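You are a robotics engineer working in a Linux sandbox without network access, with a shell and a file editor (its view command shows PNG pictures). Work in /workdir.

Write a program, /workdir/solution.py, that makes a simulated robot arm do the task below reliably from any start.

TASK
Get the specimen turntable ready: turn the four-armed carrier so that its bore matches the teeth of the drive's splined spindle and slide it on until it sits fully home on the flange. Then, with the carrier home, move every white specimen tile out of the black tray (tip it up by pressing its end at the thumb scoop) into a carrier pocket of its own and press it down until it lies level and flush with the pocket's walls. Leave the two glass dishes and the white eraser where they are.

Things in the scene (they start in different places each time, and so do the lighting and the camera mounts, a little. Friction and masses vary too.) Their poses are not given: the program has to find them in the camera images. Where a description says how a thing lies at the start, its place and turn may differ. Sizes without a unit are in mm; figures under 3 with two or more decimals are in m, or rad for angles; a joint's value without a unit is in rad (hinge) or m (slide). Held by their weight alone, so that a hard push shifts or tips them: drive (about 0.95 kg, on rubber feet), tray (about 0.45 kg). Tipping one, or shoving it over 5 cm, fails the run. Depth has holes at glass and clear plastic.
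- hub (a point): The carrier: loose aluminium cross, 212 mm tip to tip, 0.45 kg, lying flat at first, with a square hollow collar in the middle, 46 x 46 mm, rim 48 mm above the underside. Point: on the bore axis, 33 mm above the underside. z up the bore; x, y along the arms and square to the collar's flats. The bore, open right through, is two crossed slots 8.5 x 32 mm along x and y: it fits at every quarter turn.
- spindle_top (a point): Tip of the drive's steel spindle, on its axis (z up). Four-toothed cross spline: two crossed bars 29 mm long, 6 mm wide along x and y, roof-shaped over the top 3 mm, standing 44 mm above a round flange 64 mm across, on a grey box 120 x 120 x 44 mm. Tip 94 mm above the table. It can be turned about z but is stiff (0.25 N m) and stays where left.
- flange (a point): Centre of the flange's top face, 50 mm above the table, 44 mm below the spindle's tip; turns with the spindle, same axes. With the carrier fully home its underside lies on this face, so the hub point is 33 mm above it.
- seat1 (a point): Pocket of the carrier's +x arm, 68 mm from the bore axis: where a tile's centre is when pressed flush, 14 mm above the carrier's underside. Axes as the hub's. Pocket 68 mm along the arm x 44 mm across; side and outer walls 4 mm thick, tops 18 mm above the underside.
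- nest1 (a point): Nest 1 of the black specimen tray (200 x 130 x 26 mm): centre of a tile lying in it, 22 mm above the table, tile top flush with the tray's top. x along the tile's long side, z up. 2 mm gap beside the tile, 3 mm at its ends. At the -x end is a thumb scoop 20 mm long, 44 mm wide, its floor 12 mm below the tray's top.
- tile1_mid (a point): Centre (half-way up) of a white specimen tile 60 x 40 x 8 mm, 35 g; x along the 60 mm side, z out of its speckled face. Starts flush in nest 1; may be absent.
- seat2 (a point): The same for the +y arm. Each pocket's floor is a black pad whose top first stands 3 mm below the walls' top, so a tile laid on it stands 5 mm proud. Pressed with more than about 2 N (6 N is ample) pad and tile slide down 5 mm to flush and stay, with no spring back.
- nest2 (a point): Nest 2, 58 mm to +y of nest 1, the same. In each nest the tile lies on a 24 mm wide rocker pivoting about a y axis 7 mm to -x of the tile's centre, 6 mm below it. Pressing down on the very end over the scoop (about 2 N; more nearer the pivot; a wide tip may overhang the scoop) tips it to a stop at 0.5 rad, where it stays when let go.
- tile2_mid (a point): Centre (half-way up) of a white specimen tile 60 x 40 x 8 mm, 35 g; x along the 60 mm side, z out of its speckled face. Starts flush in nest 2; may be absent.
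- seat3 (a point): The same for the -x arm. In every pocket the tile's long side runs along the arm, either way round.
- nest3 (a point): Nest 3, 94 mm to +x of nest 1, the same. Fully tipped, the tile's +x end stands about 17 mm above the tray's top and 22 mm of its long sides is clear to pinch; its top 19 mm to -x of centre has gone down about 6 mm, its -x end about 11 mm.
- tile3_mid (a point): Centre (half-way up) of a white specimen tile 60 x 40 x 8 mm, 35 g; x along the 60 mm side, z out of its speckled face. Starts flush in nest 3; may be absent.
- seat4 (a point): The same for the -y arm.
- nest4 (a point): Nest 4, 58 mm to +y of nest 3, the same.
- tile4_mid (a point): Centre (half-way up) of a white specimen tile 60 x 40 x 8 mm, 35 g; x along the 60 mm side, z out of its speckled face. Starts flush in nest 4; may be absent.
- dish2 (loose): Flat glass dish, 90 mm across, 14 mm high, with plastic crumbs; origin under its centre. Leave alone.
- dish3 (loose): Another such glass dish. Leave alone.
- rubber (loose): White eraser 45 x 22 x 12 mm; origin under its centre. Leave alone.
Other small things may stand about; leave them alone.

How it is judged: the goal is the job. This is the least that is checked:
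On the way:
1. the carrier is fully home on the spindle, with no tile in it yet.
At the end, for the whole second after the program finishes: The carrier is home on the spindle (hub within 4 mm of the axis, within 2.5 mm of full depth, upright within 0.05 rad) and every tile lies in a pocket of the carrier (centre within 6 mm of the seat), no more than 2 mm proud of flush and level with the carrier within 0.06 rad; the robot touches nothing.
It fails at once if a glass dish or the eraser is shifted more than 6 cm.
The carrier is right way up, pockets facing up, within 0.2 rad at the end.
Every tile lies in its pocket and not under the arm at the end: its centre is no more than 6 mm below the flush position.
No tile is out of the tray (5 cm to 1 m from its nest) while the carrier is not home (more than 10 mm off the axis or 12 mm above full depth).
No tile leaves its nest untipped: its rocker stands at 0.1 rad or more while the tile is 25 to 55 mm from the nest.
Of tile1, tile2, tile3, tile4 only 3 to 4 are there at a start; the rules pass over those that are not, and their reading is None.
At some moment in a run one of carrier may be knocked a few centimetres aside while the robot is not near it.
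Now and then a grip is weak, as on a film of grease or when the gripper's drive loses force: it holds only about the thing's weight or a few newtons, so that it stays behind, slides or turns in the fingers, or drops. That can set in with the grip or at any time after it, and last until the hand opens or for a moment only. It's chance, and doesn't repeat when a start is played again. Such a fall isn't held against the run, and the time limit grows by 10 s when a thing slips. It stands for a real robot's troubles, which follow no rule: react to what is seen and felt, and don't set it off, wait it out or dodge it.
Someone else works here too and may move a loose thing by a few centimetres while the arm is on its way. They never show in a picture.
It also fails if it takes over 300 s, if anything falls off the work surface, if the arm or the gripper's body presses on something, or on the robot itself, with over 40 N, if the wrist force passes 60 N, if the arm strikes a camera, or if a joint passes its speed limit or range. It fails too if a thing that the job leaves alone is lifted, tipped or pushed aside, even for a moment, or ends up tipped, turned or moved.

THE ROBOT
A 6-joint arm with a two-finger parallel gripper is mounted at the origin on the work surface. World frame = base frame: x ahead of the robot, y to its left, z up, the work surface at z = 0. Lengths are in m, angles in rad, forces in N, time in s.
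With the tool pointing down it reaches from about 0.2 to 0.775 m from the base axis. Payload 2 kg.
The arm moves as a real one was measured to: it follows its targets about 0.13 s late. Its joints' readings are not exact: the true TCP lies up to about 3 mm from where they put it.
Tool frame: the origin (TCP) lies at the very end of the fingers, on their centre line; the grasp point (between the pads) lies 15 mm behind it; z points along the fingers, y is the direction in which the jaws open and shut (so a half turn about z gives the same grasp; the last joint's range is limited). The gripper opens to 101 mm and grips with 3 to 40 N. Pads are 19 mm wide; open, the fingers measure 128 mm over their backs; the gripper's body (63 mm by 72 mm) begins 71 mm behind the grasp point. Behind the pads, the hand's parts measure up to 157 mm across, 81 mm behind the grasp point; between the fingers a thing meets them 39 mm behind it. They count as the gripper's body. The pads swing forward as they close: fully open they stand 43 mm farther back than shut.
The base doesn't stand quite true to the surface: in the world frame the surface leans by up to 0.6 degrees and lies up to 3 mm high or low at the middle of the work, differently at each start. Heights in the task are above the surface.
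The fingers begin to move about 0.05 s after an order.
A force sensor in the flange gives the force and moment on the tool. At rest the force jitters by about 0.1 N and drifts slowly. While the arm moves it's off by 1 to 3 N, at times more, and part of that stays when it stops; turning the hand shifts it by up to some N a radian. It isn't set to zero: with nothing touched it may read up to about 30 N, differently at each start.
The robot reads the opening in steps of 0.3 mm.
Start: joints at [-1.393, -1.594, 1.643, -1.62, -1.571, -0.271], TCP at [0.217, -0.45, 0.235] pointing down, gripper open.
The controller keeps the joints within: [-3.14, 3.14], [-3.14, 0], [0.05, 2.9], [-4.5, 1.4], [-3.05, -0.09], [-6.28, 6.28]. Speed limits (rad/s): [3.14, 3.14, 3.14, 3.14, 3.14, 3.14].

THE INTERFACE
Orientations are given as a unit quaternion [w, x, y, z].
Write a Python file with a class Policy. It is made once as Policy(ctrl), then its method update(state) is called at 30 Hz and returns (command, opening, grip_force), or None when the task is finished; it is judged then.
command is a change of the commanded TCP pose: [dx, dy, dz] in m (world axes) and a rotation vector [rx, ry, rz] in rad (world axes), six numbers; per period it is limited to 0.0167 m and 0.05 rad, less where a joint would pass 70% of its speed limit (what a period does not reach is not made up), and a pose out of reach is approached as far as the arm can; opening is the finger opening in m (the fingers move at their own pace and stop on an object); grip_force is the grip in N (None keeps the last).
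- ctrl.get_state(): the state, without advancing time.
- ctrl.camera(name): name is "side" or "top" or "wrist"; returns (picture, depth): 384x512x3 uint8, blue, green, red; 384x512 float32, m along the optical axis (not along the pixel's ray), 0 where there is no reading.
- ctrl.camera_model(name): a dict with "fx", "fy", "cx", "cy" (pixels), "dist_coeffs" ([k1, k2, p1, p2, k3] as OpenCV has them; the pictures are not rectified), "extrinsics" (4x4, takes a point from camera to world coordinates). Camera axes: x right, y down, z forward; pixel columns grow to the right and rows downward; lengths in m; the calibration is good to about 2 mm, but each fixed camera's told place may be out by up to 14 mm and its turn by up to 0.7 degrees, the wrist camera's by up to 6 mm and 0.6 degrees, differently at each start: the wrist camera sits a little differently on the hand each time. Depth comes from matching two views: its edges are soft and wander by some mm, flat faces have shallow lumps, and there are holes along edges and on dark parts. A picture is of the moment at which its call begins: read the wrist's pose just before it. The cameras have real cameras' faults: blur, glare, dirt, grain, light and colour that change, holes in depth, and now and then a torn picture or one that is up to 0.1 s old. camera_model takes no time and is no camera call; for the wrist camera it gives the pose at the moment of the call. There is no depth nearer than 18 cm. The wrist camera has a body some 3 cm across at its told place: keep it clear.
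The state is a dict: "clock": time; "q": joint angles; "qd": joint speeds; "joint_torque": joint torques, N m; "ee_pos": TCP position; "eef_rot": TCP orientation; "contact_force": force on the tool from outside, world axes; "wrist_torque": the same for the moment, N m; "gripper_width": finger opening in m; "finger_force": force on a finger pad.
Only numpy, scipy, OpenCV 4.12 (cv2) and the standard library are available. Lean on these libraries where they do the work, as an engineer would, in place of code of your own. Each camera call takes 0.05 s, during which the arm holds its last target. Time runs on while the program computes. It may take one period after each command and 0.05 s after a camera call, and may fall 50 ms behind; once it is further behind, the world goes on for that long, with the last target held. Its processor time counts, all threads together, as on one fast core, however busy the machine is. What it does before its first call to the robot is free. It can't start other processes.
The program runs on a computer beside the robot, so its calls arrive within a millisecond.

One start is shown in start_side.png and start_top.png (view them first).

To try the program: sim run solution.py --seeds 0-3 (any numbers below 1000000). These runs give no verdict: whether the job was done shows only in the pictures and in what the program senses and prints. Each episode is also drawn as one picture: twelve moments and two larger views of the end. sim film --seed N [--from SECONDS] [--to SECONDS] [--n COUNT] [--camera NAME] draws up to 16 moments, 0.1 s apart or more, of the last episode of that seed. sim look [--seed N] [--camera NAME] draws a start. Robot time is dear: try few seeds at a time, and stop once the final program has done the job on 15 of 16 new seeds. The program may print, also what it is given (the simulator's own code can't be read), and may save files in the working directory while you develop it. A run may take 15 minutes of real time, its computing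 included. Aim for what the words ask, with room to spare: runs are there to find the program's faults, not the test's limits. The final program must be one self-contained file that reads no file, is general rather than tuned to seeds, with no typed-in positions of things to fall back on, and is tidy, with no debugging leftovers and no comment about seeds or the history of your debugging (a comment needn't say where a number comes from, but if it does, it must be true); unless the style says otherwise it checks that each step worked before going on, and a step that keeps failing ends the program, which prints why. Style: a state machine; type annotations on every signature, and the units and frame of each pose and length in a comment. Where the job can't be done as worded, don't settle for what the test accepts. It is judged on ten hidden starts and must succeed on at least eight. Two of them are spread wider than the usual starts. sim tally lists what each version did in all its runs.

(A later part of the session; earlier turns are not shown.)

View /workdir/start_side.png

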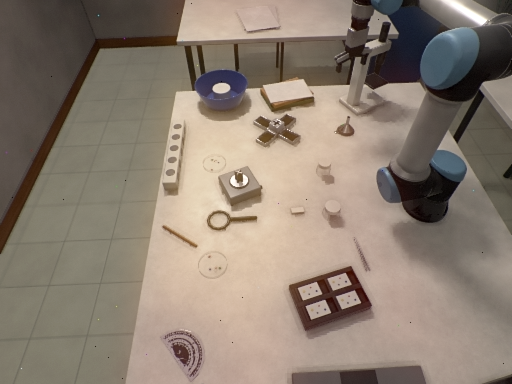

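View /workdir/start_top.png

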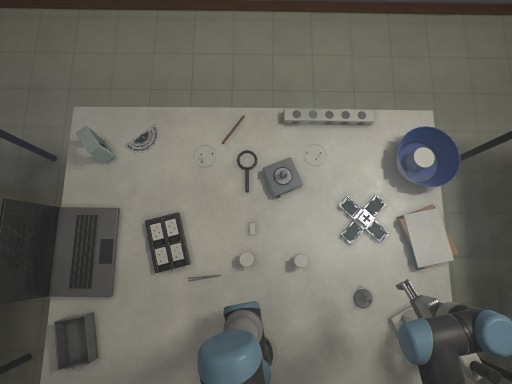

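```bash
cd /workdir; cat > solution.py <<'E'
"""Mount the carrier on the drive's spindle and load it with the tiles from the tray.

Units are m, rad, s and N unless a comment says otherwise. A Pose is a 4x4 matrix
that takes points from a thing's own frame to the world frame, unless a comment names
another parent frame. The things' own frames, all with z up when they lie normally:
  carrier  on the bore axis at the underside, x and y along the arms
  spindle  centre of the flange's top face, x and y along the teeth
  drive    on the table under the centre of the box, x and y square to its sides
  tray     on the table under the middle of the four nests, scoops towards -x
  tile     centre of its upper face, x along the long side
  hand     the tool frame: z along the fingers, jaws along y, camera on the +x side
"""
from __future__ import annotations

from collections import Counter
from dataclasses import dataclass
from enum import Enum, auto
from itertools import product
from typing import Any, Generator, Sequence

import cv2
import numpy as np
from numpy.typing import ArrayLike
from scipy import ndimage
from scipy.optimize import least_squares
from scipy.spatial import cKDTree
from scipy.spatial.transform import Rotation

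Array = np.ndarray
Pose = np.ndarray
Steps = Generator[None, None, Any]  # a routine that yields once per control period

MM = 1e-3  # m
RATE = 30  # control periods per s
QUARTER = np.pi / 2  # rad

# The hand. Lengths in m, hand frame, unless noted.
OPEN = 0.101  # widest opening
WRIST_BEHIND_TCP = 0.333
WRIST_REACH = (0.22, 0.80)  # of the wrist from the base axis, world frame
SAFE_HEIGHT = 0.125  # world z of the TCP at which the fingers clear everything they pass
WORK_AREA = ((0.15, -0.62), (0.90, 0.62))  # corners of the searched surface, world x, y

# The carrier. Lengths in m, carrier frame.
COLLAR_WIDTH = 0.046
COLLAR_GRIP_Z = 0.022  # finger ends while holding the collar
SEAT_RADIUS = 0.068
WALL_TOP = 0.018
PAD_TOP = 0.015
SPINDLE_HEIGHT = 0.044  # m, z of the tip in the spindle frame

# Tray and tiles. Lengths in m.
TRAY_TOP = 0.026  # tray frame
NESTS = tuple(product((-0.047, 0.047), (-0.029, 0.029)))  # x, y in the tray frame
TILE_SIZE = np.array([0.060, 0.040, 0.008])  # tile frame
TIP_X = -0.034  # where the shut fingers press, frame of the untipped tile
END_GRIP_X = 0.020  # where a tipped tile is pinched, tile frame
GRIP_DEPTH = 0.006  # finger ends below the upper face, tile frame


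# ---------------------------------------------------------------- geometry

def shift(x: float = 0.0, y: float = 0.0, z: float = 0.0) -> Pose:
    """A pure translation, in m."""
    pose = np.eye(4)
    pose[:3, 3] = x, y, z
    return pose


def turn(x: float = 0.0, y: float = 0.0, z: float = 0.0) -> Pose:
    """A pure rotation by a rotation vector, in rad."""
    pose = np.eye(4)
    pose[:3, :3] = cv2.Rodrigues(np.array([x, y, z], float))[0]
    return pose


DOWN = turn(x=np.pi)  # the hand pointing at a face, in that face's frame
inverse = np.linalg.inv


def rotvec(pose: Pose) -> Array:
    """Rotation vector of a pose, rad, in its parent frame."""
    return Rotation.from_matrix(pose[:3, :3]).as_rotvec()


def to_parent(pose: Pose, points: ArrayLike) -> Array:
    """Points (m) from the pose's own frame to its parent frame."""
    return np.asarray(points) @ pose[:3, :3].T + pose[:3, 3]


def to_local(pose: Pose, points: ArrayLike) -> Array:
    """Points (m) from the pose's parent frame to its own frame."""
    return (np.asarray(points) - pose[:3, 3]) @ pose[:3, :3]


def wrap(angle: float, period: float = 2 * np.pi) -> float:
    """The equivalent angle nearest to zero, rad."""
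    return (angle + period / 2) % period - period / 2


def yaw_of(pose: Pose) -> float:
    """Heading of the pose's x axis in its parent frame, rad."""
    return float(np.arctan2(pose[1, 0], pose[0, 0]))


def tilt_of(pose: Pose) -> float:
    """Angle between the pose's z axis and its parent's, rad."""
    return float(np.arccos(np.clip(pose[2, 2], -1, 1)))


def facing(pose: Pose, yaw: float, period: float) -> Pose:
    """The pose of a symmetric thing whose x axis is nearest to a world heading (rad)."""
    return pose @ turn(z=period * round((yaw - yaw_of(pose)) / period))


def mean_pose(poses: Sequence[Pose]) -> Pose:
    """Average of poses that have the same parent frame."""
    pose = np.mean(poses, axis=0)
    pose[:3, :3] = Rotation.from_matrix([p[:3, :3] for p in poses]).mean().as_matrix()
    return pose


def plane_frame(points: Array) -> Pose:
    """Frame at the centroid of points (m), z along their upward least-squares normal."""
    normal = np.linalg.eigh(np.cov(points.T))[1][:, 0]
    pose = shift(*points.mean(axis=0))
    pose[:3, :3] = Rotation.align_vectors(
        normal * np.copysign(1, normal[2]), [0, 0, 1])[0].as_matrix()
    return pose


def main_plane(points: Array, tolerance: float) -> Pose:
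    """Frame of the plane that most points (m) lie within `tolerance` (m) of, by RANSAC."""
    points = thinned(points, 1500)
    a, b, c = points[np.random.default_rng(0).integers(len(points), size=(3, 120))]
    normals = np.cross(b - a, c - a) + 1e-12
    normals /= np.linalg.norm(normals, axis=1, keepdims=True)
    close = abs(points @ normals.T - (a * normals).sum(axis=1)) < tolerance
    plane = plane_frame(points[close[:, close.sum(axis=0).argmax()]])
    for _ in range(2):
        plane = plane_frame(points[abs(to_local(plane, points)[:, 2]) < tolerance])
    return plane


def thinned(points: Array, count: int) -> Array:
    """At most `count` evenly spread rows."""
    return points[::len(points) // count + 1]


def within(points: Array, half_x: float, half_y: float) -> Array:
    """The points over a rectangle about their frame's origin; all in m."""
    return points[(abs(points[:, 0]) < half_x) & (abs(points[:, 1]) < half_y)]


def seat(index: int) -> Pose:
    """A flush tile in a pocket, carrier frame; its x axis points outwards."""
    return turn(z=index * QUARTER) @ shift(SEAT_RADIUS, 0, WALL_TOP)


def nest(index: int) -> Pose:
    """An untipped tile in a nest, tray frame."""
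    return shift(*NESTS[index], TRAY_TOP)


# ---------------------------------------------------------------- shapes

@dataclass(frozen=True)
class Shape:
    """A body made of boxes less boxes, each (x0, x1, y0, y1, z0, z1) in mm, own frame.

    The boxes are mirrored in y, and repeated at every quarter turn if `fourfold`.
    """
    solids: tuple[tuple[float, ...], ...]
    cuts: tuple[tuple[float, ...], ...] = ()
    fourfold: bool = True

    @property
    def period(self) -> float:
        """Smallest turn about z (rad) that leaves the body the same."""
        return QUARTER if self.fourfold else 2 * np.pi

    def _fold(self, x: Array, y: Array) -> tuple[Array, Array]:
        if self.fourfold:
            return np.maximum(abs(x), abs(y)), np.minimum(abs(x), abs(y))
        return x, abs(y)

    def distance(self, points: Array) -> Array:
        """Signed distance (m) to the surface from points (m, own frame)."""
        folded = np.array([*self._fold(points[:, 0], points[:, 1]), points[:, 2]]) / MM

        def to_box(box: tuple[float, ...]) -> Array:
            limits = np.reshape(box, (3, 2))
            out = np.maximum(limits[:, :1] - folded, folded - limits[:, 1:])
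            return np.linalg.norm(np.maximum(out, 0), axis=0) + np.minimum(out.max(axis=0), 0)

        solid = np.min([to_box(box) for box in self.solids], axis=0)
        return np.max([solid] + [-to_box(box) for box in self.cuts], axis=0) * MM

    def height(self, points: Array) -> Array:
        """Height (m) of the top at the x, y of points (m, own frame); 0 beside the body."""
        x, y = self._fold(points[..., 0] / MM, points[..., 1] / MM)
        top = np.zeros(x.shape, np.float32)
        for boxes, level in ((self.solids, 5), (self.cuts, 4)):
            for box in boxes:
                top[(x >= box[0]) & (x < box[1]) & (y >= box[2]) & (y < box[3])] = box[level]
        return np.maximum(top, 0) * np.float32(MM)


CARRIER_HULL = Shape(((-106, 106, -26, 26, 0, 18), (-23, 23, -23, 23, 0, 48)))
CARRIER = Shape(CARRIER_HULL.solids,
                ((34, 102, -22, 22, 15, 40), (34, 40, -22, 22, 4, 40),
                 (96, 102, -22, 22, 4, 40), (34, 102, 18, 22, 4, 40),
                 (-16, 16, -4.25, 4.25, -9, 60)))
SPINDLE = Shape(((-14.5, 14.5, -3, 3, -6, 42), (-14.5, 14.5, -1.2, 1.2, -6, 43.5),
                 (-99, 99, -99, 99, -50, -6), (-22, 22, -22, 22, -50, 0)))
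DRIVE = Shape(((-60, 60, -60, 60, 0, 44), (-30, 30, -30, 30, 0, 50), (-9, 9, -9, 9, 0, 85)))
TRAY_HULL = Shape(((-102, 98, -65, 65, 0, 26),), fourfold=False)
TRAY = Shape(TRAY_HULL.solids, ((-97, -77, 7, 51, 14, 40), (-3, 17, 7, 51, 14, 40)), False)


def finger_setback(opening: float) -> float:
    """How far the finger ends stand behind the TCP (m, hand frame) at an opening (m)."""
    return MM * float(np.interp(opening / MM, (0, 20, 40, 46, 60, 75, 101),
                                (0, 1.6, 5.1, 6.6, 11.1, 18.0, 43.0)))


def hand_outline(opening: float) -> Array:
    """Points (m, hand frame) on the fingers, their links and the body at an opening (m)."""
    back = np.arange(0, 0.13, 0.005)  # m behind the finger ends
    half_x = np.interp(back, (0.03, 0.05, 0.08, 0.09), (0.0095, 0.016, 0.016, 0.032))
    thick = np.interp(back, (0.03, 0.06), (0.014, 0.030))
    return np.vstack([
        np.c_[u * half_x, side * (opening / 2 + v * thick), -back - finger_setback(opening)]
        for u, v, side in product((-1, -0.5, 0, 0.5, 1), (0, 0.5, 1), (-1, 1))])


def tile_grip(x: float, lean: float = 0.0) -> Pose:
    """The hand pinching a tile at `x` (m), leaning towards +x by `lean` (rad); tile frame."""
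    depth = GRIP_DEPTH - 0.005 * abs(np.sin(lean))
    return shift(x, 0, -depth) @ turn(y=lean) @ DOWN @ shift(z=finger_setback(TILE_SIZE[1]))


def reachable(hand: Pose) -> bool:
    """Whether the arm can take up a hand pose (world frame)."""
    wrist = to_parent(hand, (0, 0, -WRIST_BEHIND_TCP))
    return bool(WRIST_REACH[0] < np.hypot(*wrist[:2]) < WRIST_REACH[1])


# The hand holding the collar, carrier frame.
COLLAR_GRIP = shift(z=COLLAR_GRIP_Z - finger_setback(COLLAR_WIDTH)) @ DOWN
# A fully tipped tile, in the frame of the untipped one.
TIPPED = shift(-0.007, 0, -0.010) @ turn(y=-0.5) @ shift(0.007, 0, 0.010)


# ---------------------------------------------------------------- perception

@dataclass
class View:
    """What a camera saw from one place."""
    picture: Array  # rows x columns x (blue, green, red)
    depth: Array  # m along the optical axis, 0 without a reading
    rays: Array  # each pixel's direction in the camera frame, z = 1
    camera: Pose  # world frame
    hand: Pose  # world frame

    def __post_init__(self) -> None:
        self.valid = self.depth > 0
        self.grid = to_parent(self.camera, self.rays * self.depth[..., None])  # m, world
        self.points = self.grid[self.valid]  # m, world

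    def on_plane(self, plane: Pose, mask: Array) -> Array:
        """Where the masked pixels' rays meet a plane (world frame): m, plane frame."""
        camera = inverse(plane) @ self.camera
        rays = self.rays[mask] @ camera[:3, :3].T
        return camera[:3, 3] - rays * (camera[2, 3] / rays[:, 2:])


def search(shape: Shape, points: Array, ground: Pose) -> Pose | None:
    """Rough world pose of a shape standing on `ground`, by matching height maps.

    `points` are in m and, like `ground`, in the world frame.
    """
    cell, half = 0.005, 27  # m; cells
    local = to_local(ground, points)
    local = local[(local[:, 2] > -0.1) & (local[:, 2] < 0.12)]
    corner = local[:, :2].min(axis=0) - half * cell / 2
    column, row = ((local[:, :2] - corner) / cell).round().astype(int).T
    size = (row.max() + 2 * half, column.max() + 2 * half)
    total, count = np.zeros(size, np.float32), np.zeros(size, np.float32)
    np.add.at(total, (row, column), np.maximum(local[:, 2], 0).astype(np.float32))
    np.add.at(count, (row, column), np.float32(1))
    total, count = (cv2.GaussianBlur(a, (0, 0), 0.7) for a in (total, count))
    seen = (count > 0.2).astype(np.float32)
    height = seen * total / (count + 1e-6)

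    axis = np.arange(-half, half + 1) * cell
    cells = np.dstack([*np.meshgrid(axis, axis), np.zeros((len(axis),) * 2)])
    best, best_cost = None, 0.3
    for yaw in np.arange(0, shape.period, np.radians(6)):
        model = shape.height(to_local(turn(z=yaw), cells))
        window = cv2.dilate((model > 0).astype(np.float32), np.ones((7, 7), np.uint8))
        model = cv2.GaussianBlur(model, (0, 0), 0.8)
        energy = (model ** 2).sum()
        visible = cv2.matchTemplate(seen, model ** 2, cv2.TM_CCORR)
        misfit = (visible + cv2.matchTemplate(height ** 2, window, cv2.TM_CCORR)
                  - 2 * cv2.matchTemplate(height, model, cv2.TM_CCORR))
        cost, _, place, _ = cv2.minMaxLoc((misfit + 0.45 * (energy - visible)) / energy)
        if cost < best_cost:
            best_cost = cost
            best = ground @ shift(*(corner + (np.array(place) + half) * cell)) @ turn(z=yaw)
    return best


def refine(shape: Shape, points: Array, pose: Pose, floor: float = 0.006) -> Pose | None:
    """Fit a shape to points (m, world) from a rough world pose; None if it doesn't fit.

    Points below `floor` (m, the shape's frame) are left out.
    """
    points = points[np.linalg.norm(points - pose[:3, 3], axis=1) < 0.14]
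    for gate, count in ((0.012, 1200), (0.006, 2000), (0.003, 6000)):  # m; points
        local = to_local(pose, points)
        local = thinned(local[local[:, 2] > floor], count)
        local = local[abs(shape.distance(local)) < gate]
        if len(local) < 300:
            return None
        fit = least_squares(
            lambda x: shape.distance(to_local(shift(*x[:3]) @ turn(*x[3:]), local)),
            np.zeros(6), x_scale=[0.01] * 3 + [0.1] * 3, loss="soft_l1", f_scale=gate / 5,
            ftol=1e-4, max_nfev=25)
        pose = pose @ shift(*fit.x[:3]) @ turn(*fit.x[3:])
    return pose if np.median(abs(fit.fun)) < 0.001 else None


def locate_spindle(view: View, near: Pose) -> Pose | None:
    """World pose of the spindle, which stands within about 0.1 m of `near` (world)."""
    points = view.points[np.linalg.norm(view.points[:, :2] - near[:2, 3], axis=1) < 0.2]
    drive = search(DRIVE, thinned(points, 30000), table_plane(view))
    if drive is None:
        return None
    local = to_local(drive, points)
    top = within(local[local[:, 2] > 0.086], 0.03, 0.03)
    if len(top) < 60:
        return None
    centre = top[:, :2].mean(axis=0)
    yaw = np.angle((((top[:, :2] - centre) @ [1, 1j]) ** 4).sum()) / 4
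    pose = drive @ shift(*centre, 0.05) @ turn(z=yaw)
    radius = np.linalg.norm(to_local(pose, points)[:, :2], axis=1)
    lid = thinned(points[(radius > 0.039) & (radius < 0.052)], 1500)
    return refine(SPINDLE, np.vstack([points[radius < 0.021], lid]), pose, floor=-0.012)


def locate_tray(view: View, near: Pose) -> Pose | None:
    """World pose of the tray, which stands within about 0.1 m of `near` (world)."""
    points = view.points[np.linalg.norm(view.points[:, :2] - near[:2, 3], axis=1) < 0.22]
    pose = search(TRAY, thinned(points, 30000), table_plane(view))
    return None if pose is None else refine(TRAY, points, pose)


def locate_carrier(view: View, near: Pose) -> Pose | None:
    """World pose of the empty carrier, flat or aslant, within about 0.1 m of `near` (world)."""
    points = view.points[np.linalg.norm(view.points[:, :2] - near[:2, 3], axis=1) < 0.22]
    ground = table_plane(view)
    rest = points[to_local(ground, points)[:, 2] > 0.008]
    for _ in range(4):
        pose = search(CARRIER, thinned(points, 30000), ground)
        pose = None if pose is None else refine(CARRIER, points, pose)
        if pose is not None or len(rest) < 1000:
            return pose
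        pads = main_plane(rest, 0.002)
        rest = rest[abs(to_local(pads, rest)[:, 2]) > 0.004]
        ground = pads @ shift(z=-PAD_TOP)
    return None


def table_plane(view: View) -> Pose:
    """A frame on the work surface (world frame)."""
    points = thinned(view.points, 30000)
    return main_plane(points[abs(points[:, 2]) < 0.04], 0.003)


def surface_levels(view: View, place: Pose) -> Array | None:
    """Heights (m, frame of `place`) at a tile's four corners of the surface seen there.

    `place` is where a tile may lie (world frame). None if too little of it is in view.
    """
    patch = within(to_local(place, view.points), 0.024, 0.015)
    patch = patch[abs(patch[:, 2]) < 0.022]
    if len(patch) < 250 or patch[:, :2].std(axis=0).min() < 0.005:
        return None
    design = np.c_[patch[:, :2], np.ones(len(patch))]
    plane = least_squares(lambda c: design @ c - patch[:, 2], [0, 0, np.median(patch[:, 2])],
                          loss="soft_l1", f_scale=MM, x_scale=[1, 1, 0.02]).x
    corners = np.array(list(product((-0.5, 0.5), repeat=2))) * TILE_SIZE[:2]
    return corners @ plane[:2] + plane[2]


def fit_tile(view: View, patch: Array) -> Pose | None:
    """World pose of the tile whose face the masked pixels are part of, if it is one."""
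    plane = main_plane(view.grid[patch], 0.0012)
    if tilt_of(plane) > 1.1:
        return None
    local = to_local(plane, view.grid)
    close = np.hypot(local[..., 0], local[..., 1]) < 0.07
    flat = view.valid & close & (abs(local[..., 2]) < 0.002)
    grey = view.picture.max(axis=2)
    bright = grey > 0.65 * np.median(grey[flat & patch])
    for mask in (flat & bright, (flat | ~view.valid) & bright, flat):
        mask = cv2.morphologyEx(mask.astype(np.uint8), cv2.MORPH_CLOSE, np.ones((3, 3)))
        outlines = cv2.findContours(mask, cv2.RETR_EXTERNAL, cv2.CHAIN_APPROX_SIMPLE)[0]
        cv2.drawContours(mask, outlines, -1, 1, cv2.FILLED)
        mask = cv2.morphologyEx(mask, cv2.MORPH_OPEN,
                                cv2.getStructuringElement(cv2.MORPH_ELLIPSE, (9, 9)))
        labels = cv2.connectedComponents(mask)[1]
        overlap = labels[patch & (labels > 0)]
        if len(overlap) == 0:
            continue
        face = view.on_plane(plane, labels == np.bincount(overlap).argmax())
        centre, size, degrees = cv2.minAreaRect((face[:, :2] / MM).astype(np.float32))
        if np.all(abs(np.sort(size)[::-1] * MM - TILE_SIZE[:2]) < 0.005):
            yaw = np.radians(degrees) + (QUARTER if size[0] < size[1] else 0)
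            return plane @ shift(*(np.array(centre) * MM)) @ turn(z=yaw)
    return None


def loose_tiles(view: View, bodies: Sequence[tuple[Shape, Pose]]) -> list[Pose]:
    """World poses of the tiles that stand out from the table and the given bodies (world)."""
    clear = to_local(table_plane(view), view.points)[:, 2] > 0.004
    for shape, pose in bodies:
        clear[clear] = shape.distance(to_local(pose, view.points[clear])) > 0.003
    mask = np.zeros(view.valid.shape, np.uint8)
    mask[view.valid] = clear
    mask = cv2.morphologyEx(cv2.medianBlur(mask, 5), cv2.MORPH_OPEN, np.ones((7, 7)))
    count, labels, stats, _ = cv2.connectedComponentsWithStats(mask)
    tiles = [fit_tile(view, (labels == label) & view.valid) for label in range(1, count)
             if 300 < stats[label, cv2.CC_STAT_AREA] < 15000]
    return [tile for tile in tiles if tile is not None]


def held_tile(view: View, expected: Pose) -> Pose | None:
    """The tile seen between the fingers, or None if it has turned out of sight.

    Both it and `expected` are in the hand frame. The pads leave it free to turn about y
    and to slide, so its slope and depth are taken from the view.
    """
    points = to_local(view.hand, view.points)
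    points = points[(abs(points[:, 1]) < 0.016) & (np.linalg.norm(points, axis=1) < 0.06)]
    if len(points) < 150:
        return None
    face = main_plane(to_local(expected, points), 0.001)
    pinch = to_local(expected, (0, 0, -finger_setback(TILE_SIZE[1]) - GRIP_DEPTH / 2))
    moved = shift(*pinch) @ turn(y=np.arctan2(face[0, 2], face[2, 2])) @ shift(*-pinch)
    return expected @ moved @ shift(z=to_local(moved, face[:3, 3])[2])


class Cameras:
    """Takes views, and learns how the wrist camera really sits on the hand."""

    def __init__(self, ctrl: Any) -> None:
        self.ctrl = ctrl
        self.rays: dict[str, Array] = {}
        self.correction = np.eye(4)  # from the told mount to the true one, hand frame
        # Per still thing, each sighting as (hand in the world, thing in the told hand frame).
        self.sightings: list[list[tuple[Pose, Pose]]] = []

    def view(self, name: str = "wrist") -> View:
        """The median of three pictures; the arm must be at rest."""
        model = self.ctrl.camera_model(name)
        hand = hand_pose(self.ctrl.get_state())
        pictures, depths = zip(*(self.ctrl.camera(name) for _ in range(3)))
        if name not in self.rays:
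            rows, columns = depths[0].shape
            pixels = np.dstack(np.meshgrid(np.arange(columns), np.arange(rows))).astype(float)
            matrix = np.array([[model["fx"], 0, model["cx"]],
                               [0, model["fy"], model["cy"]], [0, 0, 1]])
            flat = cv2.undistortPoints(pixels.reshape(-1, 1, 2), matrix,
                                       np.asarray(model["dist_coeffs"]))
            self.rays[name] = np.dstack([flat.reshape(pixels.shape), np.ones((rows, columns))])
        camera = np.asarray(model["extrinsics"])
        if name == "wrist":
            camera = hand @ self.correction @ inverse(hand) @ camera
        picture, depth = (np.clip(c, np.minimum(a, b), np.maximum(a, b))
                          for a, b, c in (pictures, depths))
        return View(picture, depth, self.rays[name], camera, hand)

    def reconcile(self, hands: Sequence[Pose], poses: Sequence[Pose]) -> Pose | None:
        """Correct the mount so that sightings of one thing agree, and return its pose.

        All poses are in the world frame. None, and no change, if they can't be made to agree.
        """
        new = [(hand, inverse(hand @ self.correction) @ pose) for hand, pose in zip(hands, poses)]

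        def correction(x: Array) -> Pose:
            return shift(x[0], x[1], self.correction[2, 3]) @ turn(*x[2:])

        def misfit(x: Array) -> Array:
            errors = [x[:2] / 0.005, x[2:] / 0.008]  # each divided by its spread, m or rad
            for group in self.sightings + [new]:
                seen = np.array([hand @ correction(x) @ thing for hand, thing in group])
                turns = Rotation.from_matrix(seen[0, :3, :3].T @ seen[:, :3, :3]).as_rotvec()
                scaled = np.c_[seen[:, :3, 3] / 0.0004, turns / (0.001, 0.001, 0.05)]
                errors.append((scaled - scaled.mean(axis=0)).ravel())
            return np.concatenate(errors)

        best = correction(least_squares(misfit, np.zeros(5), x_scale=0.01).x)
        agreed = np.array([hand @ best @ thing for hand, thing in new])
        if np.ptp(agreed[:, :3, 3], axis=0).max() > 0.002:
            return None
        self.sightings.append(new)
        self.correction = best
        return mean_pose(agreed)


# ---------------------------------------------------------------- motion

class Setback(Exception):
    """A step didn't work; the message says how."""


def hand_pose(state: dict[str, Any]) -> Pose:
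    """The measured hand pose, world frame."""
    pose = shift(*state["ee_pos"])
    pose[:3, :3] = Rotation.from_quat(np.roll(state["eef_rot"], -1)).as_matrix()
    return pose


class Arm:
    """Motion routines. They move `target` a little and yield, once per control period."""

    def __init__(self, state: dict[str, Any]) -> None:
        self.state = state
        self.target = hand_pose(state)  # commanded hand pose, world frame
        self.opening = OPEN  # m
        self.grip_force = 20.0  # N
        self.held_width: float | None = None  # m, of the thing between the fingers

    @property
    def force(self) -> Array:
        """Force on the hand, N, world axes; only its changes mean anything."""
        return np.array(self.state["contact_force"])

    def tick(self) -> Steps:
        """Let one period pass, watching that a held thing is still there."""
        yield
        if self.held_width and self.state["gripper_width"] < self.held_width - 0.008:
            self.held_width = None
            raise Setback("it slipped out of the fingers")

    def wait(self, seconds: float) -> Steps:
        for _ in range(round(seconds * RATE)):
            yield from self.tick()

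    def move(self, goal: Pose, speed: float = 0.28, settle: float = 0.0) -> Steps:
        """Go straight to `goal` (world) at a mean `speed` (m/s); stop on a collision."""
        start = self.target
        swing = wrap(yaw_of(goal) - yaw_of(start))
        if abs(self.state["q"][5] - swing) > 4.6:  # rad; unwind the last joint
            swing += np.copysign(2 * np.pi, self.state["q"][5]) * (abs(swing) > 0.9)
        lean_0, lean_1 = (rotvec(p @ DOWN @ turn(z=-yaw_of(p))) for p in (start, goal))
        way = goal[:3, 3] - start[:3, 3]
        length = np.linalg.norm(way)
        angle = np.hypot(swing, np.linalg.norm(lean_1 - lean_0))
        periods = int(RATE * max(length / speed, angle / 1.05, 2.2 * length ** 0.5)) + 4
        phase = np.linspace(0, 1, periods + 2)[1:-1]
        pace = np.minimum(np.minimum(phase, 1 - phase), 0.25)
        usual = self.force
        for part in np.cumsum(pace) / pace.sum():
            self.target = (shift(*(start[:3, 3] + part * way))
                           @ turn(*(lean_0 + part * (lean_1 - lean_0)))
                           @ turn(z=yaw_of(start) + part * swing) @ DOWN)
            before = hand_pose(self.state)
            yield from self.tick()
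            if np.linalg.norm(self.force - usual) > 14:
                self.target = before
                yield from self.wait(0.4)
                raise Setback("the hand ran into something")
            usual += 0.1 * (self.force - usual)
        yield from self.wait(settle)

    def rise(self, height: float = SAFE_HEIGHT) -> Steps:
        """Go straight up to at least `height` (m, world z)."""
        if self.target[2, 3] < height - 0.002:
            yield from self.move(shift(z=height - self.target[2, 3]) @ self.target)

    def travel(self, goal: Pose, opening: float | None = None) -> Steps:
        """Go to `goal` (world) over the top of things, setting the opening (m) up there."""
        yield from self.rise()
        if opening is not None:
            self.opening = opening
        yield from self.move(shift(z=max(SAFE_HEIGHT - goal[2, 3], 0)) @ goal)
        if opening is not None:
            yield from self.jaws(opening)
        if goal[2, 3] < SAFE_HEIGHT:
            yield from self.move(goal, 0.15)
        yield from self.wait(0.35)

    def feel(self, goal: Pose, speed: float, limit: float, zero: Array | None = None) -> Steps:
        """Creep to the position of `goal` (world) at `speed` (m/s); True if stopped first.

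        It stops when the force against it exceeds `zero` (N, world axes) by `limit` (N).
        """
        zero = self.force if zero is None else zero
        way = goal[:3, 3] - self.target[:3, 3]
        length = np.linalg.norm(way) + 1e-9
        periods = int(length / speed * RATE) + 1
        for period in range(periods + 5):
            if period < periods:
                self.target = shift(*(way / periods)) @ self.target
            yield from self.tick()
            if (zero - self.force) @ way / length > limit:
                self.target = shift(*(self.state["ee_pos"] - self.target[:3, 3])) @ self.target
                return True
        return False

    def jaws(self, opening: float) -> Steps:
        """Set the opening (m) and wait until the fingers arrive or stall."""
        self.opening, self.held_width = opening, None
        widths = [self.state["gripper_width"]]
        while abs(widths[-1] - opening) > 0.0008 and len(widths) < 2 * RATE:
            if len(widths) > 9 and np.ptp(widths[-7:]) < 0.0004:
                break
            yield
            widths.append(self.state["gripper_width"])

    def grip(self, width: float, force: float) -> Steps:
        """Close with `force` (N) on a thing that is `width` (m) wide."""
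        self.grip_force = force
        yield from self.jaws(width - 0.014)
        if abs(self.state["gripper_width"] - width) > 0.003:
            found = self.state["gripper_width"]
            yield from self.jaws(max(found, width) + 0.008)
            raise Setback(f"the fingers closed to {found / MM:.0f} mm, not {width / MM:.0f} mm")
        self.held_width = width


# ---------------------------------------------------------------- the job

class State(Enum):
    """Each state is run by the Policy method of the same name, which returns the next."""
    SURVEY = auto()
    MEASURE_SPINDLE = auto()
    COUNT_TILES = auto()
    FIND_CARRIER = auto()
    GRIP_CARRIER = auto()
    MOUNT_CARRIER = auto()
    RETURN_CARRIER = auto()
    TURN_CARRIER = auto()
    INSPECT_TRAY = auto()
    TIP_TILE = auto()
    FIND_TILE = auto()
    GRIP_TILE = auto()
    PLACE_TILE = auto()
    INSPECT_POCKETS = auto()
    PRESS_TILE = auto()
    DONE = auto()


MAX_VISITS = 6  # of one state while no further tile gets seated


class Policy:
    """The state machine that does the job."""

    def __init__(self, ctrl: Any) -> None:
        cv2.setNumThreads(1)
        self.cameras = Cameras(ctrl)
        self.arm = Arm(ctrl.get_state())
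        self.sent = self.arm.target  # the hand pose ordered so far, world frame
        self.machine = self.run()
        # Last measured poses, world frame.
        self.drive: Pose
        self.spindle: Pose
        self.tray: Pose
        self.carrier: Pose
        self.tile: Pose  # the tile being worked on
        self.parking: Pose  # where the carrier last lay flat on the table
        self.tile_view: View  # the view in which that tile was found
        self.in_hand: Pose  # the held tile, hand frame
        self.mounted = False
        self.tile_count = 0
        self.nest_index = 0
        self.pocket_index = 0
        self.used_pockets: set[int] = set()  # those a tile has been put into
        self.flush_pockets: set[int] = set()

    def update(self, state: dict[str, Any]) -> tuple[Array, float, float] | None:
        self.arm.state = state
        try:
            next(self.machine)
        except StopIteration:
            return None
        step = self.arm.target[:3, 3] - self.sent[:3, 3]  # m, world axes
        twist = rotvec(self.arm.target @ inverse(self.sent))  # rad, world axes
        step /= max(1.0, np.linalg.norm(step) / 0.016)
        twist /= max(1.0, np.linalg.norm(twist) / 0.049)
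        position = self.sent[:3, 3] + step
        self.sent = turn(*twist) @ self.sent
        self.sent[:3, 3] = position
        return np.r_[step, twist], self.arm.opening, self.arm.grip_force

    def run(self) -> Steps:
        state, reason = State.SURVEY, "it makes no progress"
        visits: Counter[tuple[State, int]] = Counter()
        while state is not State.DONE:
            visits[state, len(self.flush_pockets)] += 1
            if visits[state, len(self.flush_pockets)] > MAX_VISITS:
                print(f"Giving up at {state.name}: {reason}.")
                return
            try:
                state = yield from getattr(self, state.name.lower())()
            except Setback as setback:
                reason = str(setback)
                print(f"{self.arm.state['clock']:.1f} s, {state.name}: {reason}.")
                state = self.fallback(state)
        print(f"Done: the carrier is home and {self.tile_count} tiles lie flush.")

    def fallback(self, failed: State) -> State:
        """The state to go on from after a setback."""
        holding = self.arm.held_width is not None
        if failed in (State.GRIP_CARRIER, State.MOUNT_CARRIER, State.RETURN_CARRIER,
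                      State.TURN_CARRIER):
            if holding:
                return State.RETURN_CARRIER
            self.carrier = self.arm.target @ inverse(COLLAR_GRIP)
            return State.FIND_CARRIER
        if failed in (State.GRIP_TILE, State.PLACE_TILE):
            if holding:
                return State.PLACE_TILE
            self.tile = hand_pose(self.arm.state) @ self.in_hand
            return State.FIND_TILE
        return {State.TIP_TILE: State.INSPECT_TRAY, State.FIND_TILE: State.INSPECT_POCKETS,
                State.PRESS_TILE: State.INSPECT_POCKETS}.get(failed, failed)

    # ------------------------------------------------------------ looking

    def look(self, spot: ArrayLike, height: float, yaw: float, aside: float = 0.0) -> Steps:
        """Return a wrist view of `spot` (m, world x, y).

        The TCP is at `height` (m, world z), heading `yaw` (rad, world), and `aside`
        (m) to its left of the spot.
        """
        goal = shift(*spot, height) @ turn(z=yaw) @ shift(0.012, aside) @ DOWN
        goal[:2, 3] *= np.clip(np.hypot(*goal[:2, 3]), 0.3, 0.76) / np.hypot(*goal[:2, 3])
        yield from self.arm.travel(goal, OPEN)
        return self.cameras.view()

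    def orbit(self, shape: Shape, near: Pose, height: float,
              stations: Sequence[tuple[float, float]]) -> Steps:
        """Return the world pose of the spindle or carrier, seen from several sides.

        `near` is its rough world pose and `height` the TCP's world z (m). A station is
        (turn of the hand in rad, sideways offset in m in the hand's heading).
        """
        locate = locate_spindle if shape is SPINDLE else locate_carrier
        first, sense = yaw_of(self.arm.target), np.copysign(1, self.arm.state["q"][5])
        hands, poses = [], []
        for angle, aside in stations:
            view = yield from self.look(near[:2, 3], height, first + sense * angle, aside)
            pose = locate(view, near)
            if pose is not None:
                near = facing(pose, yaw_of(near), shape.period)
                hands.append(view.hand)
                poses.append(near)
        if len(poses) < max(2, len(stations) - 1):
            raise Setback("it is not to be seen where it was expected")
        pose = self.cameras.reconcile(hands, poses)
        if pose is None:
            raise Setback("the views of it disagree")
        return pose

    def overview(self, shapes: Sequence[Shape]) -> list[Pose | None]:
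        """Rough world poses of things on the table, from the fixed cameras."""
        poses: list[Pose | None] = [None] * len(shapes)
        for name in ("top", "side"):
            if any(pose is None for pose in poses):
                view = self.cameras.view(name)
                spots = view.points[:, :2]
                points = view.points[np.all((spots > WORK_AREA[0]) & (spots < WORK_AREA[1]), 1)]
                ground = main_plane(points, 0.005)
                poses = [search(shape, points, ground) if pose is None else pose
                         for shape, pose in zip(shapes, poses)]
        return poses

    def look_at_nests(self) -> Steps:
        """Measure the tray; return the indices of the nests with a flat and a raised tile."""
        levels: dict[int, Array] = {}
        for angle in (0, QUARTER, -QUARTER):
            view = yield from self.look(self.tray[:2, 3], 0.145, yaw_of(self.tray) + angle)
            tray = locate_tray(view, self.tray)
            if tray is None:
                continue
            self.tray = tray
            for index in set(range(4)) - set(levels):
                seen = surface_levels(view, tray @ nest(index))
                if seen is not None:
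                    levels[index] = seen
            if len(levels) == 4:
                flat = [i for i in range(4) if abs(levels[i]).max() < 0.003]
                return flat, [i for i in range(4) if i not in flat and levels[i].mean() > -0.003]
        raise Setback("the tray's nests are not to be seen")

    def is_home(self, carrier: Pose) -> bool:
        """Whether a carrier pose (world) is on the spindle and down on the flange."""
        offset = inverse(self.spindle) @ carrier
        return bool(np.hypot(*offset[:2, 3]) < 0.006 and abs(offset[2, 3]) < 0.0015
                    and tilt_of(offset) < 0.025)

    def nest_clearance(self, angle: float) -> float:
        """Least gap (m) from the hand at any nest to the carrier if turned by `angle` (rad)."""
        sweep = np.vstack([to_parent(shift(TIP_X, 0, -0.008) @ DOWN, hand_outline(0.0)),
                           to_parent(TIPPED @ tile_grip(END_GRIP_X), hand_outline(0.052))])
        sweep = np.vstack([sweep + (0, 0, up) for up in (0, 0.015, 0.03)])
        carrier = self.carrier @ turn(z=angle)
        return min(CARRIER_HULL.distance(
            to_parent(inverse(carrier) @ self.tray @ nest(i), sweep)).min() for i in range(4))

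    def clearing_turn(self) -> float:
        """The least turn of the mounted carrier (rad) that gives the hand room at the nests."""
        enough = 0.012  # m
        if self.nest_clearance(0.0) > enough - 0.004:
            return 0.0
        return max(np.arange(-5, 6) * 0.15,
                   key=lambda a: min(self.nest_clearance(a), enough) - 0.002 * (a != 0)
                   - 0.001 * abs(a))

    # ------------------------------------------------------------ states: the carrier

    def survey(self) -> Steps:
        yield from self.arm.wait(0.1)
        poses = self.overview((DRIVE, TRAY, CARRIER))
        for name, pose in zip(("drive", "tray", "carrier"), poses):
            if pose is None:
                raise Setback(f"the {name} is not to be seen")
        self.drive, self.tray, self.carrier = poses
        self.parking = self.carrier
        return State.MEASURE_SPINDLE

    def measure_spindle(self) -> Steps:
        """Look at the spindle from three sides, then touch its tip to calibrate heights."""
        spindle = yield from self.orbit(SPINDLE, self.drive, 0.135,
                                        ((0, 0), (QUARTER, 0), (np.pi, 0)))
        tip = facing(spindle, yaw_of(self.arm.target), QUARTER) @ shift(z=SPINDLE_HEIGHT) @ DOWN
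        yield from self.arm.travel(shift(z=0.012) @ tip, 0.0)
        if not (yield from self.arm.feel(shift(z=-0.012) @ tip, 0.008, 3.0)):
            raise Setback("the spindle's tip is not to be felt")
        error = self.arm.target[2, 3] - tip[2, 3]  # m, world z
        self.cameras.correction = shift(z=-error) @ self.cameras.correction
        self.spindle = shift(z=error) @ spindle
        self.drive = self.spindle @ shift(z=-0.05) @ turn(z=yaw_of(self.drive) - yaw_of(spindle))
        return State.FIND_CARRIER if self.tile_count else State.COUNT_TILES

    def count_tiles(self) -> Steps:
        flat, raised = yield from self.look_at_nests()
        if len(flat + raised) < 3:
            raise Setback("fewer than three tiles are to be seen")
        self.tile_count = len(flat + raised)
        return State.FIND_CARRIER

    def find_carrier(self) -> Steps:
        """Measure the carrier wherever it lies; this also proves that it is home."""
        height = 0.125 + np.clip(self.carrier[2, 3], 0, 0.05)
        try:
            self.carrier = yield from self.orbit(
                CARRIER, self.carrier, height, ((0, 0.04), (0, -0.04), (3.1, 0)))
        except Setback:
            rough = self.overview((CARRIER,))[0]
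            self.carrier = self.carrier if rough is None else rough
            raise
        if self.is_home(self.carrier):
            return State.TURN_CARRIER if self.clearing_turn() else State.INSPECT_TRAY
        if tilt_of(self.carrier) < 0.04 and self.carrier[2, 3] < 0.02:
            self.parking = self.carrier
        return State.GRIP_CARRIER

    def take_collar(self) -> Steps:
        hand = facing(self.carrier, yaw_of(self.arm.target), QUARTER) @ COLLAR_GRIP
        yield from self.arm.travel(hand @ shift(z=-0.028), 0.068)
        if (yield from self.arm.feel(hand, 0.025, 6.0)):
            raise Setback("the fingers landed on something beside the collar")
        yield from self.arm.grip(COLLAR_WIDTH, 40.0)

    def grip_carrier(self) -> Steps:
        yield from self.take_collar()
        self.cameras.view()
        yield from self.arm.rise()
        yield from self.arm.wait(0.3)
        self.cameras.view()
        return State.MOUNT_CARRIER

    def mount_carrier(self) -> Steps:
        """Lower the bore over the teeth, trying places round about if it stands on them."""
        home = facing(self.spindle, yaw_of(self.arm.target), QUARTER) @ COLLAR_GRIP
        yield from self.arm.travel(home @ shift(z=-SPINDLE_HEIGHT - 0.016))
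        self.cameras.view()
        yield from self.arm.feel(home @ shift(z=-SPINDLE_HEIGHT - 0.003), 0.025, 6.0)
        offsets = [(0.0, 0.0)] + [(r * np.cos(a), r * np.sin(a)) for r in (0.0018, 0.0036)
                                  for a in QUARTER * np.array([0, 2, 1, 3])]  # m, hand frame
        for offset in offsets:
            above = home @ shift(*offset, -SPINDLE_HEIGHT - 0.003)
            yield from self.arm.move(above, settle=0.25)
            zero = self.arm.force
            if not (yield from self.arm.feel(above @ shift(z=0.011), 0.010, 7.0, zero)):
                break
        else:
            raise Setback("the bore does not go over the teeth")
        for _ in range(6):
            yield from self.arm.feel(self.down_to(home, 0.002), 0.02, 9.0, zero)
            yield from self.arm.feel(self.down_to(home, -0.003), 0.008, 9.0, zero)
            if self.arm.target[2, 3] < home[2, 3] + 0.002:
                break
            push = (self.arm.force - zero)[:2]
            give = 0.0004 * push / max(np.linalg.norm(push), 2.0)  # m, world x, y
            yield from self.arm.move(shift(*give, 0.001) @ self.arm.target, settle=0.1)
        yield from self.arm.jaws(0.066)
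        self.carrier = home @ inverse(COLLAR_GRIP)
        return State.FIND_CARRIER

    def down_to(self, goal: Pose, short: float) -> Pose:
        """The hand's target advanced along its axis to `short` (m) before `goal` (world)."""
        return self.arm.target @ shift(z=to_local(self.arm.target, goal[:3, 3])[2] - short)

    def return_carrier(self) -> Steps:
        """Put the carrier back on the table, to measure everything anew."""
        hand = facing(self.parking, yaw_of(self.arm.target), QUARTER) @ COLLAR_GRIP
        yield from self.arm.travel(shift(z=0.03) @ hand)
        yield from self.arm.feel(shift(z=-0.002) @ hand, 0.015, 7.0)
        yield from self.arm.jaws(0.066)
        self.carrier = self.parking
        return State.MEASURE_SPINDLE

    def turn_carrier(self) -> Steps:
        """Turn carrier and spindle so that no arm is in the hand's way at the tray."""
        angle = self.clearing_turn()
        yield from self.take_collar()
        start = self.arm.target
        for part in np.linspace(0, angle + np.copysign(0.04, angle), 2 * RATE):
            self.arm.target = start @ turn(z=-part)
            yield from self.arm.tick()
        yield from self.arm.move(start @ turn(z=-angle), settle=0.2)  # unloads the teeth
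        yield from self.arm.jaws(0.066)
        return State.FIND_CARRIER

    # ------------------------------------------------------------ states: the tiles

    def inspect_tray(self) -> Steps:
        flat, raised = yield from self.look_at_nests()
        if raised:
            self.tile = self.tray @ nest(raised[0]) @ TIPPED
        if raised or not flat:
            return State.FIND_TILE
        self.nest_index = flat[0]
        return State.TIP_TILE

    def tip_tile(self) -> Steps:
        """Press the tile's end down into the scoop until the rocker meets its stop."""
        place = self.tray @ nest(self.nest_index)
        yield from self.arm.travel(place @ shift(TIP_X, 0, 0.004) @ DOWN, 0.0)
        zero = self.arm.force
        if not (yield from self.arm.feel(place @ shift(TIP_X, 0, -0.005), 0.015, 7.0, zero)):
            yield from self.arm.feel(place @ shift(TIP_X, 0, -0.010), 0.006, 5.0, zero)
        depth = -to_local(place, self.arm.target[:3, 3])[2]
        yield from self.arm.move(place @ shift(TIP_X, 0, 0.004) @ DOWN, 0.04)
        if depth < 0.004:
            raise Setback("the tile does not tip")
        self.tile = place @ TIPPED
        return State.FIND_TILE

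    def find_tile(self) -> Steps:
        """Find a tipped or dropped tile, looking farther afield if it isn't where expected."""
        bodies = ((TRAY_HULL, self.tray), (DRIVE, self.drive), (CARRIER_HULL, self.carrier))
        spot, yaw = self.tile[:2, 3], yaw_of(self.arm.target)
        between = (self.tray[:2, 3] + self.carrier[:2, 3]) / 2
        for station in ((spot, SAFE_HEIGHT, yaw), (spot, 0.17, yaw + QUARTER),
                        (spot, 0.2, yaw + np.pi), (between, 0.24, yaw - QUARTER)):
            view = yield from self.look(*station)
            tiles = loose_tiles(view, bodies)
            if tiles:
                self.tile = min(tiles, key=lambda tile: np.linalg.norm(tile[:2, 3] - spot))
                self.tile_view = view
                return State.GRIP_TILE
        raise Setback("no loose tile is to be seen")

    def plan_tile_grip(self) -> tuple[Pose, Pose, float]:
        """The best pinch as (tile in the world, hand in the tile frame, opening in m)."""
        local = to_local(self.tile, self.tile_view.points)
        own = np.all(abs(local[:, :2]) < TILE_SIZE[:2] / 2 + 0.003, axis=1)
        around = cKDTree(self.tile_view.points[~own & (np.linalg.norm(local, axis=1) < 0.14)][::3])

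        def merit(tile: Pose, x: float, lean: float, opening: float) -> float:
            hand = tile @ tile_grip(x, lean)
            outline = hand_outline(opening) + (0, 0, finger_setback(opening) - 0.005)
            gaps = around.query(to_parent(hand, outline), distance_upper_bound=0.004)[0]
            cramped = np.maximum(0.003 - gaps, 0).sum() / MM
            swing = abs(wrap(yaw_of(hand) - yaw_of(self.arm.target)))
            return (1000 * reachable(hand) - cramped - 20 * abs(lean) - 50 * abs(x)
                    - 0.5 * swing + 200 * opening)

        ends = (self.tile, self.tile @ turn(z=np.pi))
        if abs(self.tile[2, 0]) > 0.25:  # one end is raised: take that one
            options = product([max(ends, key=lambda tile: tile[2, 0])], [END_GRIP_X],
                              (0.0, 0.2, 0.4), (0.052, 0.047))
        else:
            options = product(ends, (0.005, END_GRIP_X), (0.0, 0.3, -0.3), (0.052, 0.047))
        tile, x, lean, opening = max(options, key=lambda option: merit(*option))
        return tile, tile_grip(x, lean), opening

    def grip_tile(self) -> Steps:
        tile, grip, opening = self.plan_tile_grip()
        hand = tile @ grip
        self.in_hand = inverse(grip)
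        if not reachable(hand):
            raise Setback("the tile is out of reach")
        yield from self.arm.travel(hand @ shift(z=-0.014), opening)
        if (yield from self.arm.feel(hand, 0.02, 4.0)):
            yield from self.arm.move(self.arm.target @ shift(z=-0.004), settle=0.1)
        yield from self.arm.grip(TILE_SIZE[1], 25.0)
        yield from self.arm.move(shift(z=0.018) @ self.arm.target, 0.05)
        return State.PLACE_TILE

    def place_tile(self) -> Steps:
        """Lay the held tile on the pad of the free pocket that takes the least turning."""
        def effort(index: int) -> float:
            hand = self.carrier @ seat(index) @ inverse(self.in_hand)
            return abs(wrap(yaw_of(hand) - yaw_of(self.arm.target))) - 10 * reachable(hand)

        self.pocket_index = min(set(range(4)) - self.flush_pockets, key=effort)
        on_pad = (self.carrier @ seat(self.pocket_index)
                  @ shift(z=PAD_TOP + TILE_SIZE[2] - WALL_TOP))
        yield from self.arm.travel(on_pad @ shift(z=0.06) @ inverse(self.in_hand))
        seen = held_tile(self.cameras.view(), self.in_hand)
        if seen is not None:
            self.in_hand = seen
        hand = on_pad @ inverse(self.in_hand)
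        yield from self.arm.move(shift(z=0.010) @ hand, 0.12, settle=0.25)
        self.used_pockets.add(self.pocket_index)
        yield from self.arm.feel(shift(z=0.0013) @ hand, 0.009, 2.5)
        yield from self.arm.jaws(0.048)
        return State.INSPECT_POCKETS

    def inspect_pockets(self) -> Steps:
        """Measure the carrier, which has play on the spindle, and what lies in its pockets."""
        levels: dict[int, Array] = {}
        yaw = yaw_of(self.arm.target)
        for angle in (0, 0.8, -0.8):
            view = yield from self.look(self.carrier[:2, 3], 0.175, yaw + angle)
            points = view.points[view.points[:, 2] > self.carrier[2, 3]]
            for index in self.used_pockets:
                local = to_local(self.carrier @ seat(index), points)
                points = points[(abs(local[:, 0]) > 0.035) | (abs(local[:, 1]) > 0.023)]
            carrier = refine(CARRIER, points, self.carrier)
            if carrier is None:
                continue
            self.carrier = carrier
            for index in set(range(4)) - set(levels):
                seen = surface_levels(view, carrier @ seat(index))
                if seen is not None:
                    levels[index] = seen
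            if len(levels) == 4:
                break
        else:
            raise Setback("the carrier's pockets are not to be seen")
        filled = {i for i in range(4) if levels[i].mean() > -0.0015}
        self.flush_pockets = {i for i in filled
                              if levels[i].mean() < 0.001 and np.ptp(levels[i]) < 0.002}
        for index in filled - self.flush_pockets:
            self.used_pockets.add(index)
            self.pocket_index, self.tile = index, self.carrier @ seat(index)
            on_pad = np.ptp(levels[index]) < 0.0022 and levels[index].mean() < 0.0062
            return State.PRESS_TILE if on_pad else State.FIND_TILE
        if not self.is_home(self.carrier):
            raise Setback("the carrier is no longer home")
        return State.DONE if len(filled) >= self.tile_count else State.INSPECT_TRAY

    def press_tile(self) -> Steps:
        flush = self.carrier @ seat(self.pocket_index) @ shift(x=-0.004)
        flush = facing(flush, yaw_of(self.arm.target), np.pi) @ DOWN
        yield from self.arm.travel(shift(z=0.009) @ flush, 0.0)
        yield from self.arm.feel(shift(z=-0.0015) @ flush, 0.007, 6.5)
        yield from self.arm.move(shift(z=0.005) @ flush, 0.02)
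        return State.INSPECT_POCKETS
E
cat > hooks.py <<'E'

# ---- dev hooks
import pickle, time, os
np.set_printoptions(precision=1,suppress=True,linewidth=170)
_P=Policy
def _f(p): return None if p is None else np.r_[p[:3,3]*1000,rotvec(p)*1000]
_sl=surface_levels;_ht=held_tile;LV=[]
def surface_levels(v,p):
    r=_sl(v,p);LV.append('-' if r is None else '%.1f/%.1f'%(r.mean()*1e3,np.ptp(r)*1e3));return r
def held_tile(v,e):
    r=_ht(v,e);LV.append('held '+str(None if r is None else _f(inverse(e)@r)[[0,2,4]]));return r
class Policy(_P):
    def __init__(s,c):
        s.id='%d'%(time.time()*1000%1e9);s.V=[];s.L=[];s.cur='';s.T=[]
        super().__init__(c);print('id',s.id)
        v0=s.cameras.view
        def view(*a):
            v=v0(*a);s.V.append((s.cur,s.arm.state['clock'],a,v.picture,v.depth,v.camera,v.hand));return v
        s.cameras.view=view
        f0=s.arm.feel
        def feel(g,*a,**k):
            r=yield from f0(g,*a,**k)
            if r: LV.append('hit%.1f'%(1e3*np.linalg.norm(g[:3,3]-s.arm.target[:3,3])))
            return r
        s.arm.feel=feel
        for st in State:
            n=st.name.lower()
            if hasattr(s,n): setattr(s,n,s.wrap(n,getattr(s,n)))
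    def wrap(s,n,f):
        def g():
            s.cur=n;t=s.arm.state['clock'];LV.clear()
            try:
                r=yield from f()
                if n=='measure_spindle': LV.append(f'{_f(s.spindle)} corr {_f(s.cameras.correction)}')
                if n=='count_tiles': LV.append(f'{_f(s.tray)}')
                if n=='find_carrier': LV.append(f'corr {_f(s.cameras.correction)} clr {s.nest_clearance(0)*1e3:.0f}')
                if n in('find_carrier','inspect_pockets'): LV.append(f'{_f(inverse(s.spindle)@facing(s.carrier,yaw_of(s.spindle),QUARTER))}')
                if n=='find_tile': LV.append(f'{_f(inverse(s.tray@nest(s.nest_index)@TIPPED)@facing(s.tile,yaw_of(s.tray),np.pi))}')
                return r
            finally: s.T.append('%.1f %s %s'%(t,n,' '.join(LV)))
        return g
    def dump(s):
        open('d/t_%s.txt'%s.id,'w').write('\n'.join(s.T)+'\n')
        pickle.dump((s.V,s.L,s.cameras.rays,{k:getattr(s,k,None) for k in('tray','carrier','drive','spindle')}),open('d/r_%s.pkl'%s.id,'wb'))
    def update(s,st):
        s.L.append((s.cur,st,s.arm.target))
        try: r=super().update(st)
        except Exception:
            import traceback;print(traceback.format_exc());r=None
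        if st['clock']>295: r=None
        if r is None: s.dump()
        return r
E
cat solution.py hooks.py > dev.py; time sim run dev.py --seeds 0; cat d/t_*
```

```text
seed 0: ran (157.23 s, 1.03 s of it while the program computed)
  peaks (forces smoothed over 0.04 s; joint_speed as a share of its limit): {'wrist_N': 11.39, 'joint_speed': 0.54}; upsets: ['carrier knocked at 51.6 s']
  printed:
    id 217996997
    Done: the carrier is home and 4 tiles lie flush.
seed 0 drawn, picture: /workdir/pics/film_6_0.png
1 run
0.0 survey 
0.1 measure_spindle hit10.0 [ 559.9   44.2   54.6    3.3  -10.9 1764.5] corr [ 2.7 -3.3  2.  -8.4  2.3  0.1]
10.8 count_tiles 0.1/0.4 0.1/0.5 0.3/0.4 0.2/0.3 [517.6 375.3   6.2  10.4  -2.9  67.7]
16.1 find_carrier corr [ 2.9 -3.1  2.  -8.5  2.  10.9] clr 358 [-203.8   49.1  -49.6   -1.2    2.3  347.9]
23.3 grip_carrier 
28.3 mount_carrier hit1.1 hit6.1 hit1.2 hit6.1 hit1.2 hit6.1 hit1.2 hit6.1 hit1.2 hit6.1 hit1.2 hit6.1
37.4 find_carrier corr [ 2.9 -3.   2.  -8.6  1.8 14. ] clr 140 [ 0.8  1.  -0.2 -0.6  1.1 -9.9]
43.9 inspect_tray 0.2/0.4 0.2/0.2 0.2/0.6 0.2/0.3
45.9 tip_tile hit0.5
50.2 find_tile [ 2.1  0.3 -0.7 19.3  5.  22.9]
52.3 grip_tile 
55.7 place_tile held [   0.1   -3.8 -117.5] hit1.2
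60.3 inspect_pockets -3.0/0.5 -2.9/0.9 6.2/3.5 -3.0/0.2 [-1.6  0.8 -0.1 -1.9  0.3 -9. ]
62.0 find_tile [ 150.1 -293.2  -26.8  108.2  502.2  108.9]
63.3 grip_tile 
66.6 place_tile held [ 0.  -1.6 28.9]
70.0 inspect_pockets -3.0/0.8 -2.9/0.9 4.9/0.4 -3.0/0.1 [-0.4  0.7 -0.1 -2.6  0.3  6.3]
71.8 press_tile 
75.8 inspect_pockets -3.0/0.4 -2.9/1.1 -0.0/0.4 -3.0/0.2 [-0.3  0.6 -0.1 -1.4  0.   4.9]
77.7 inspect_tray -15.2/19.0 0.2/0.2 0.2/0.6 0.2/0.6
79.6 tip_tile 
84.0 find_tile [  2.1   0.7  -0.9  -7.4   1.8 -15.3]
86.1 grip_tile 
89.5 place_tile held [ 0.  -0.5  2.2] hit0.3
94.6 inspect_pockets -3.0/0.7 4.9/0.5 -0.1/0.5 -3.0/0.8 [-0.5  1.  -0.1 -2.   1.3 22.3]
96.3 press_tile hit1.1
100.2 inspect_pockets -3.0/0.2 -0.0/0.2 -0.1/0.5 -3.0/0.6 [-0.5  0.7 -0.1 -2.8  1.1 26.9]
102.1 inspect_tray -15.9/17.9 -16.3/15.1 0.2/0.5 0.2/0.3
104.0 tip_tile hit0.6
108.4 find_tile [  2.3   0.7  -0.6   1.9   5.7 -33.2]
110.4 grip_tile 
113.9 place_tile held [-0.  -0.7 -1.5]
119.1 inspect_pockets -3.0/0.1 0.2/0.4 0.1/1.2 5.0/0.6 [-0.3  1.1 -0.2 -0.  -2.7 26.3]
120.8 press_tile hit1.0
124.7 inspect_pockets -3.0/0.2 0.3/1.0 0.0/0.4 0.0/0.5 [-0.5  0.8 -0.2 -0.3 -2.1 18.9]
126.6 inspect_tray -15.5/18.6 -16.0/17.5 -14.8/16.5 0.2/0.0
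128.8 tip_tile 
133.3 find_tile [  0.4   1.2  -1.    7.3  -3.1 -32.1]
137.4 grip_tile 
142.0 place_tile held [ 0.  -0.4  8.7] hit0.6
148.2 inspect_pockets 5.1/0.4 0.1/0.5 0.1/0.8 0.3/0.6 [-0.8  0.7 -0.1  1.9  1.5 31.4]
149.9 press_tile hit1.5
153.7 inspect_pockets 0.3/0.4 -0.0/0.4 0.0/0.6 0.3/0.4 [ 0.1  0.4 -0.1 -0.   1.7 32.5]

real	4m3.665s
user	0m0.027s
sys	0m0.004s
```

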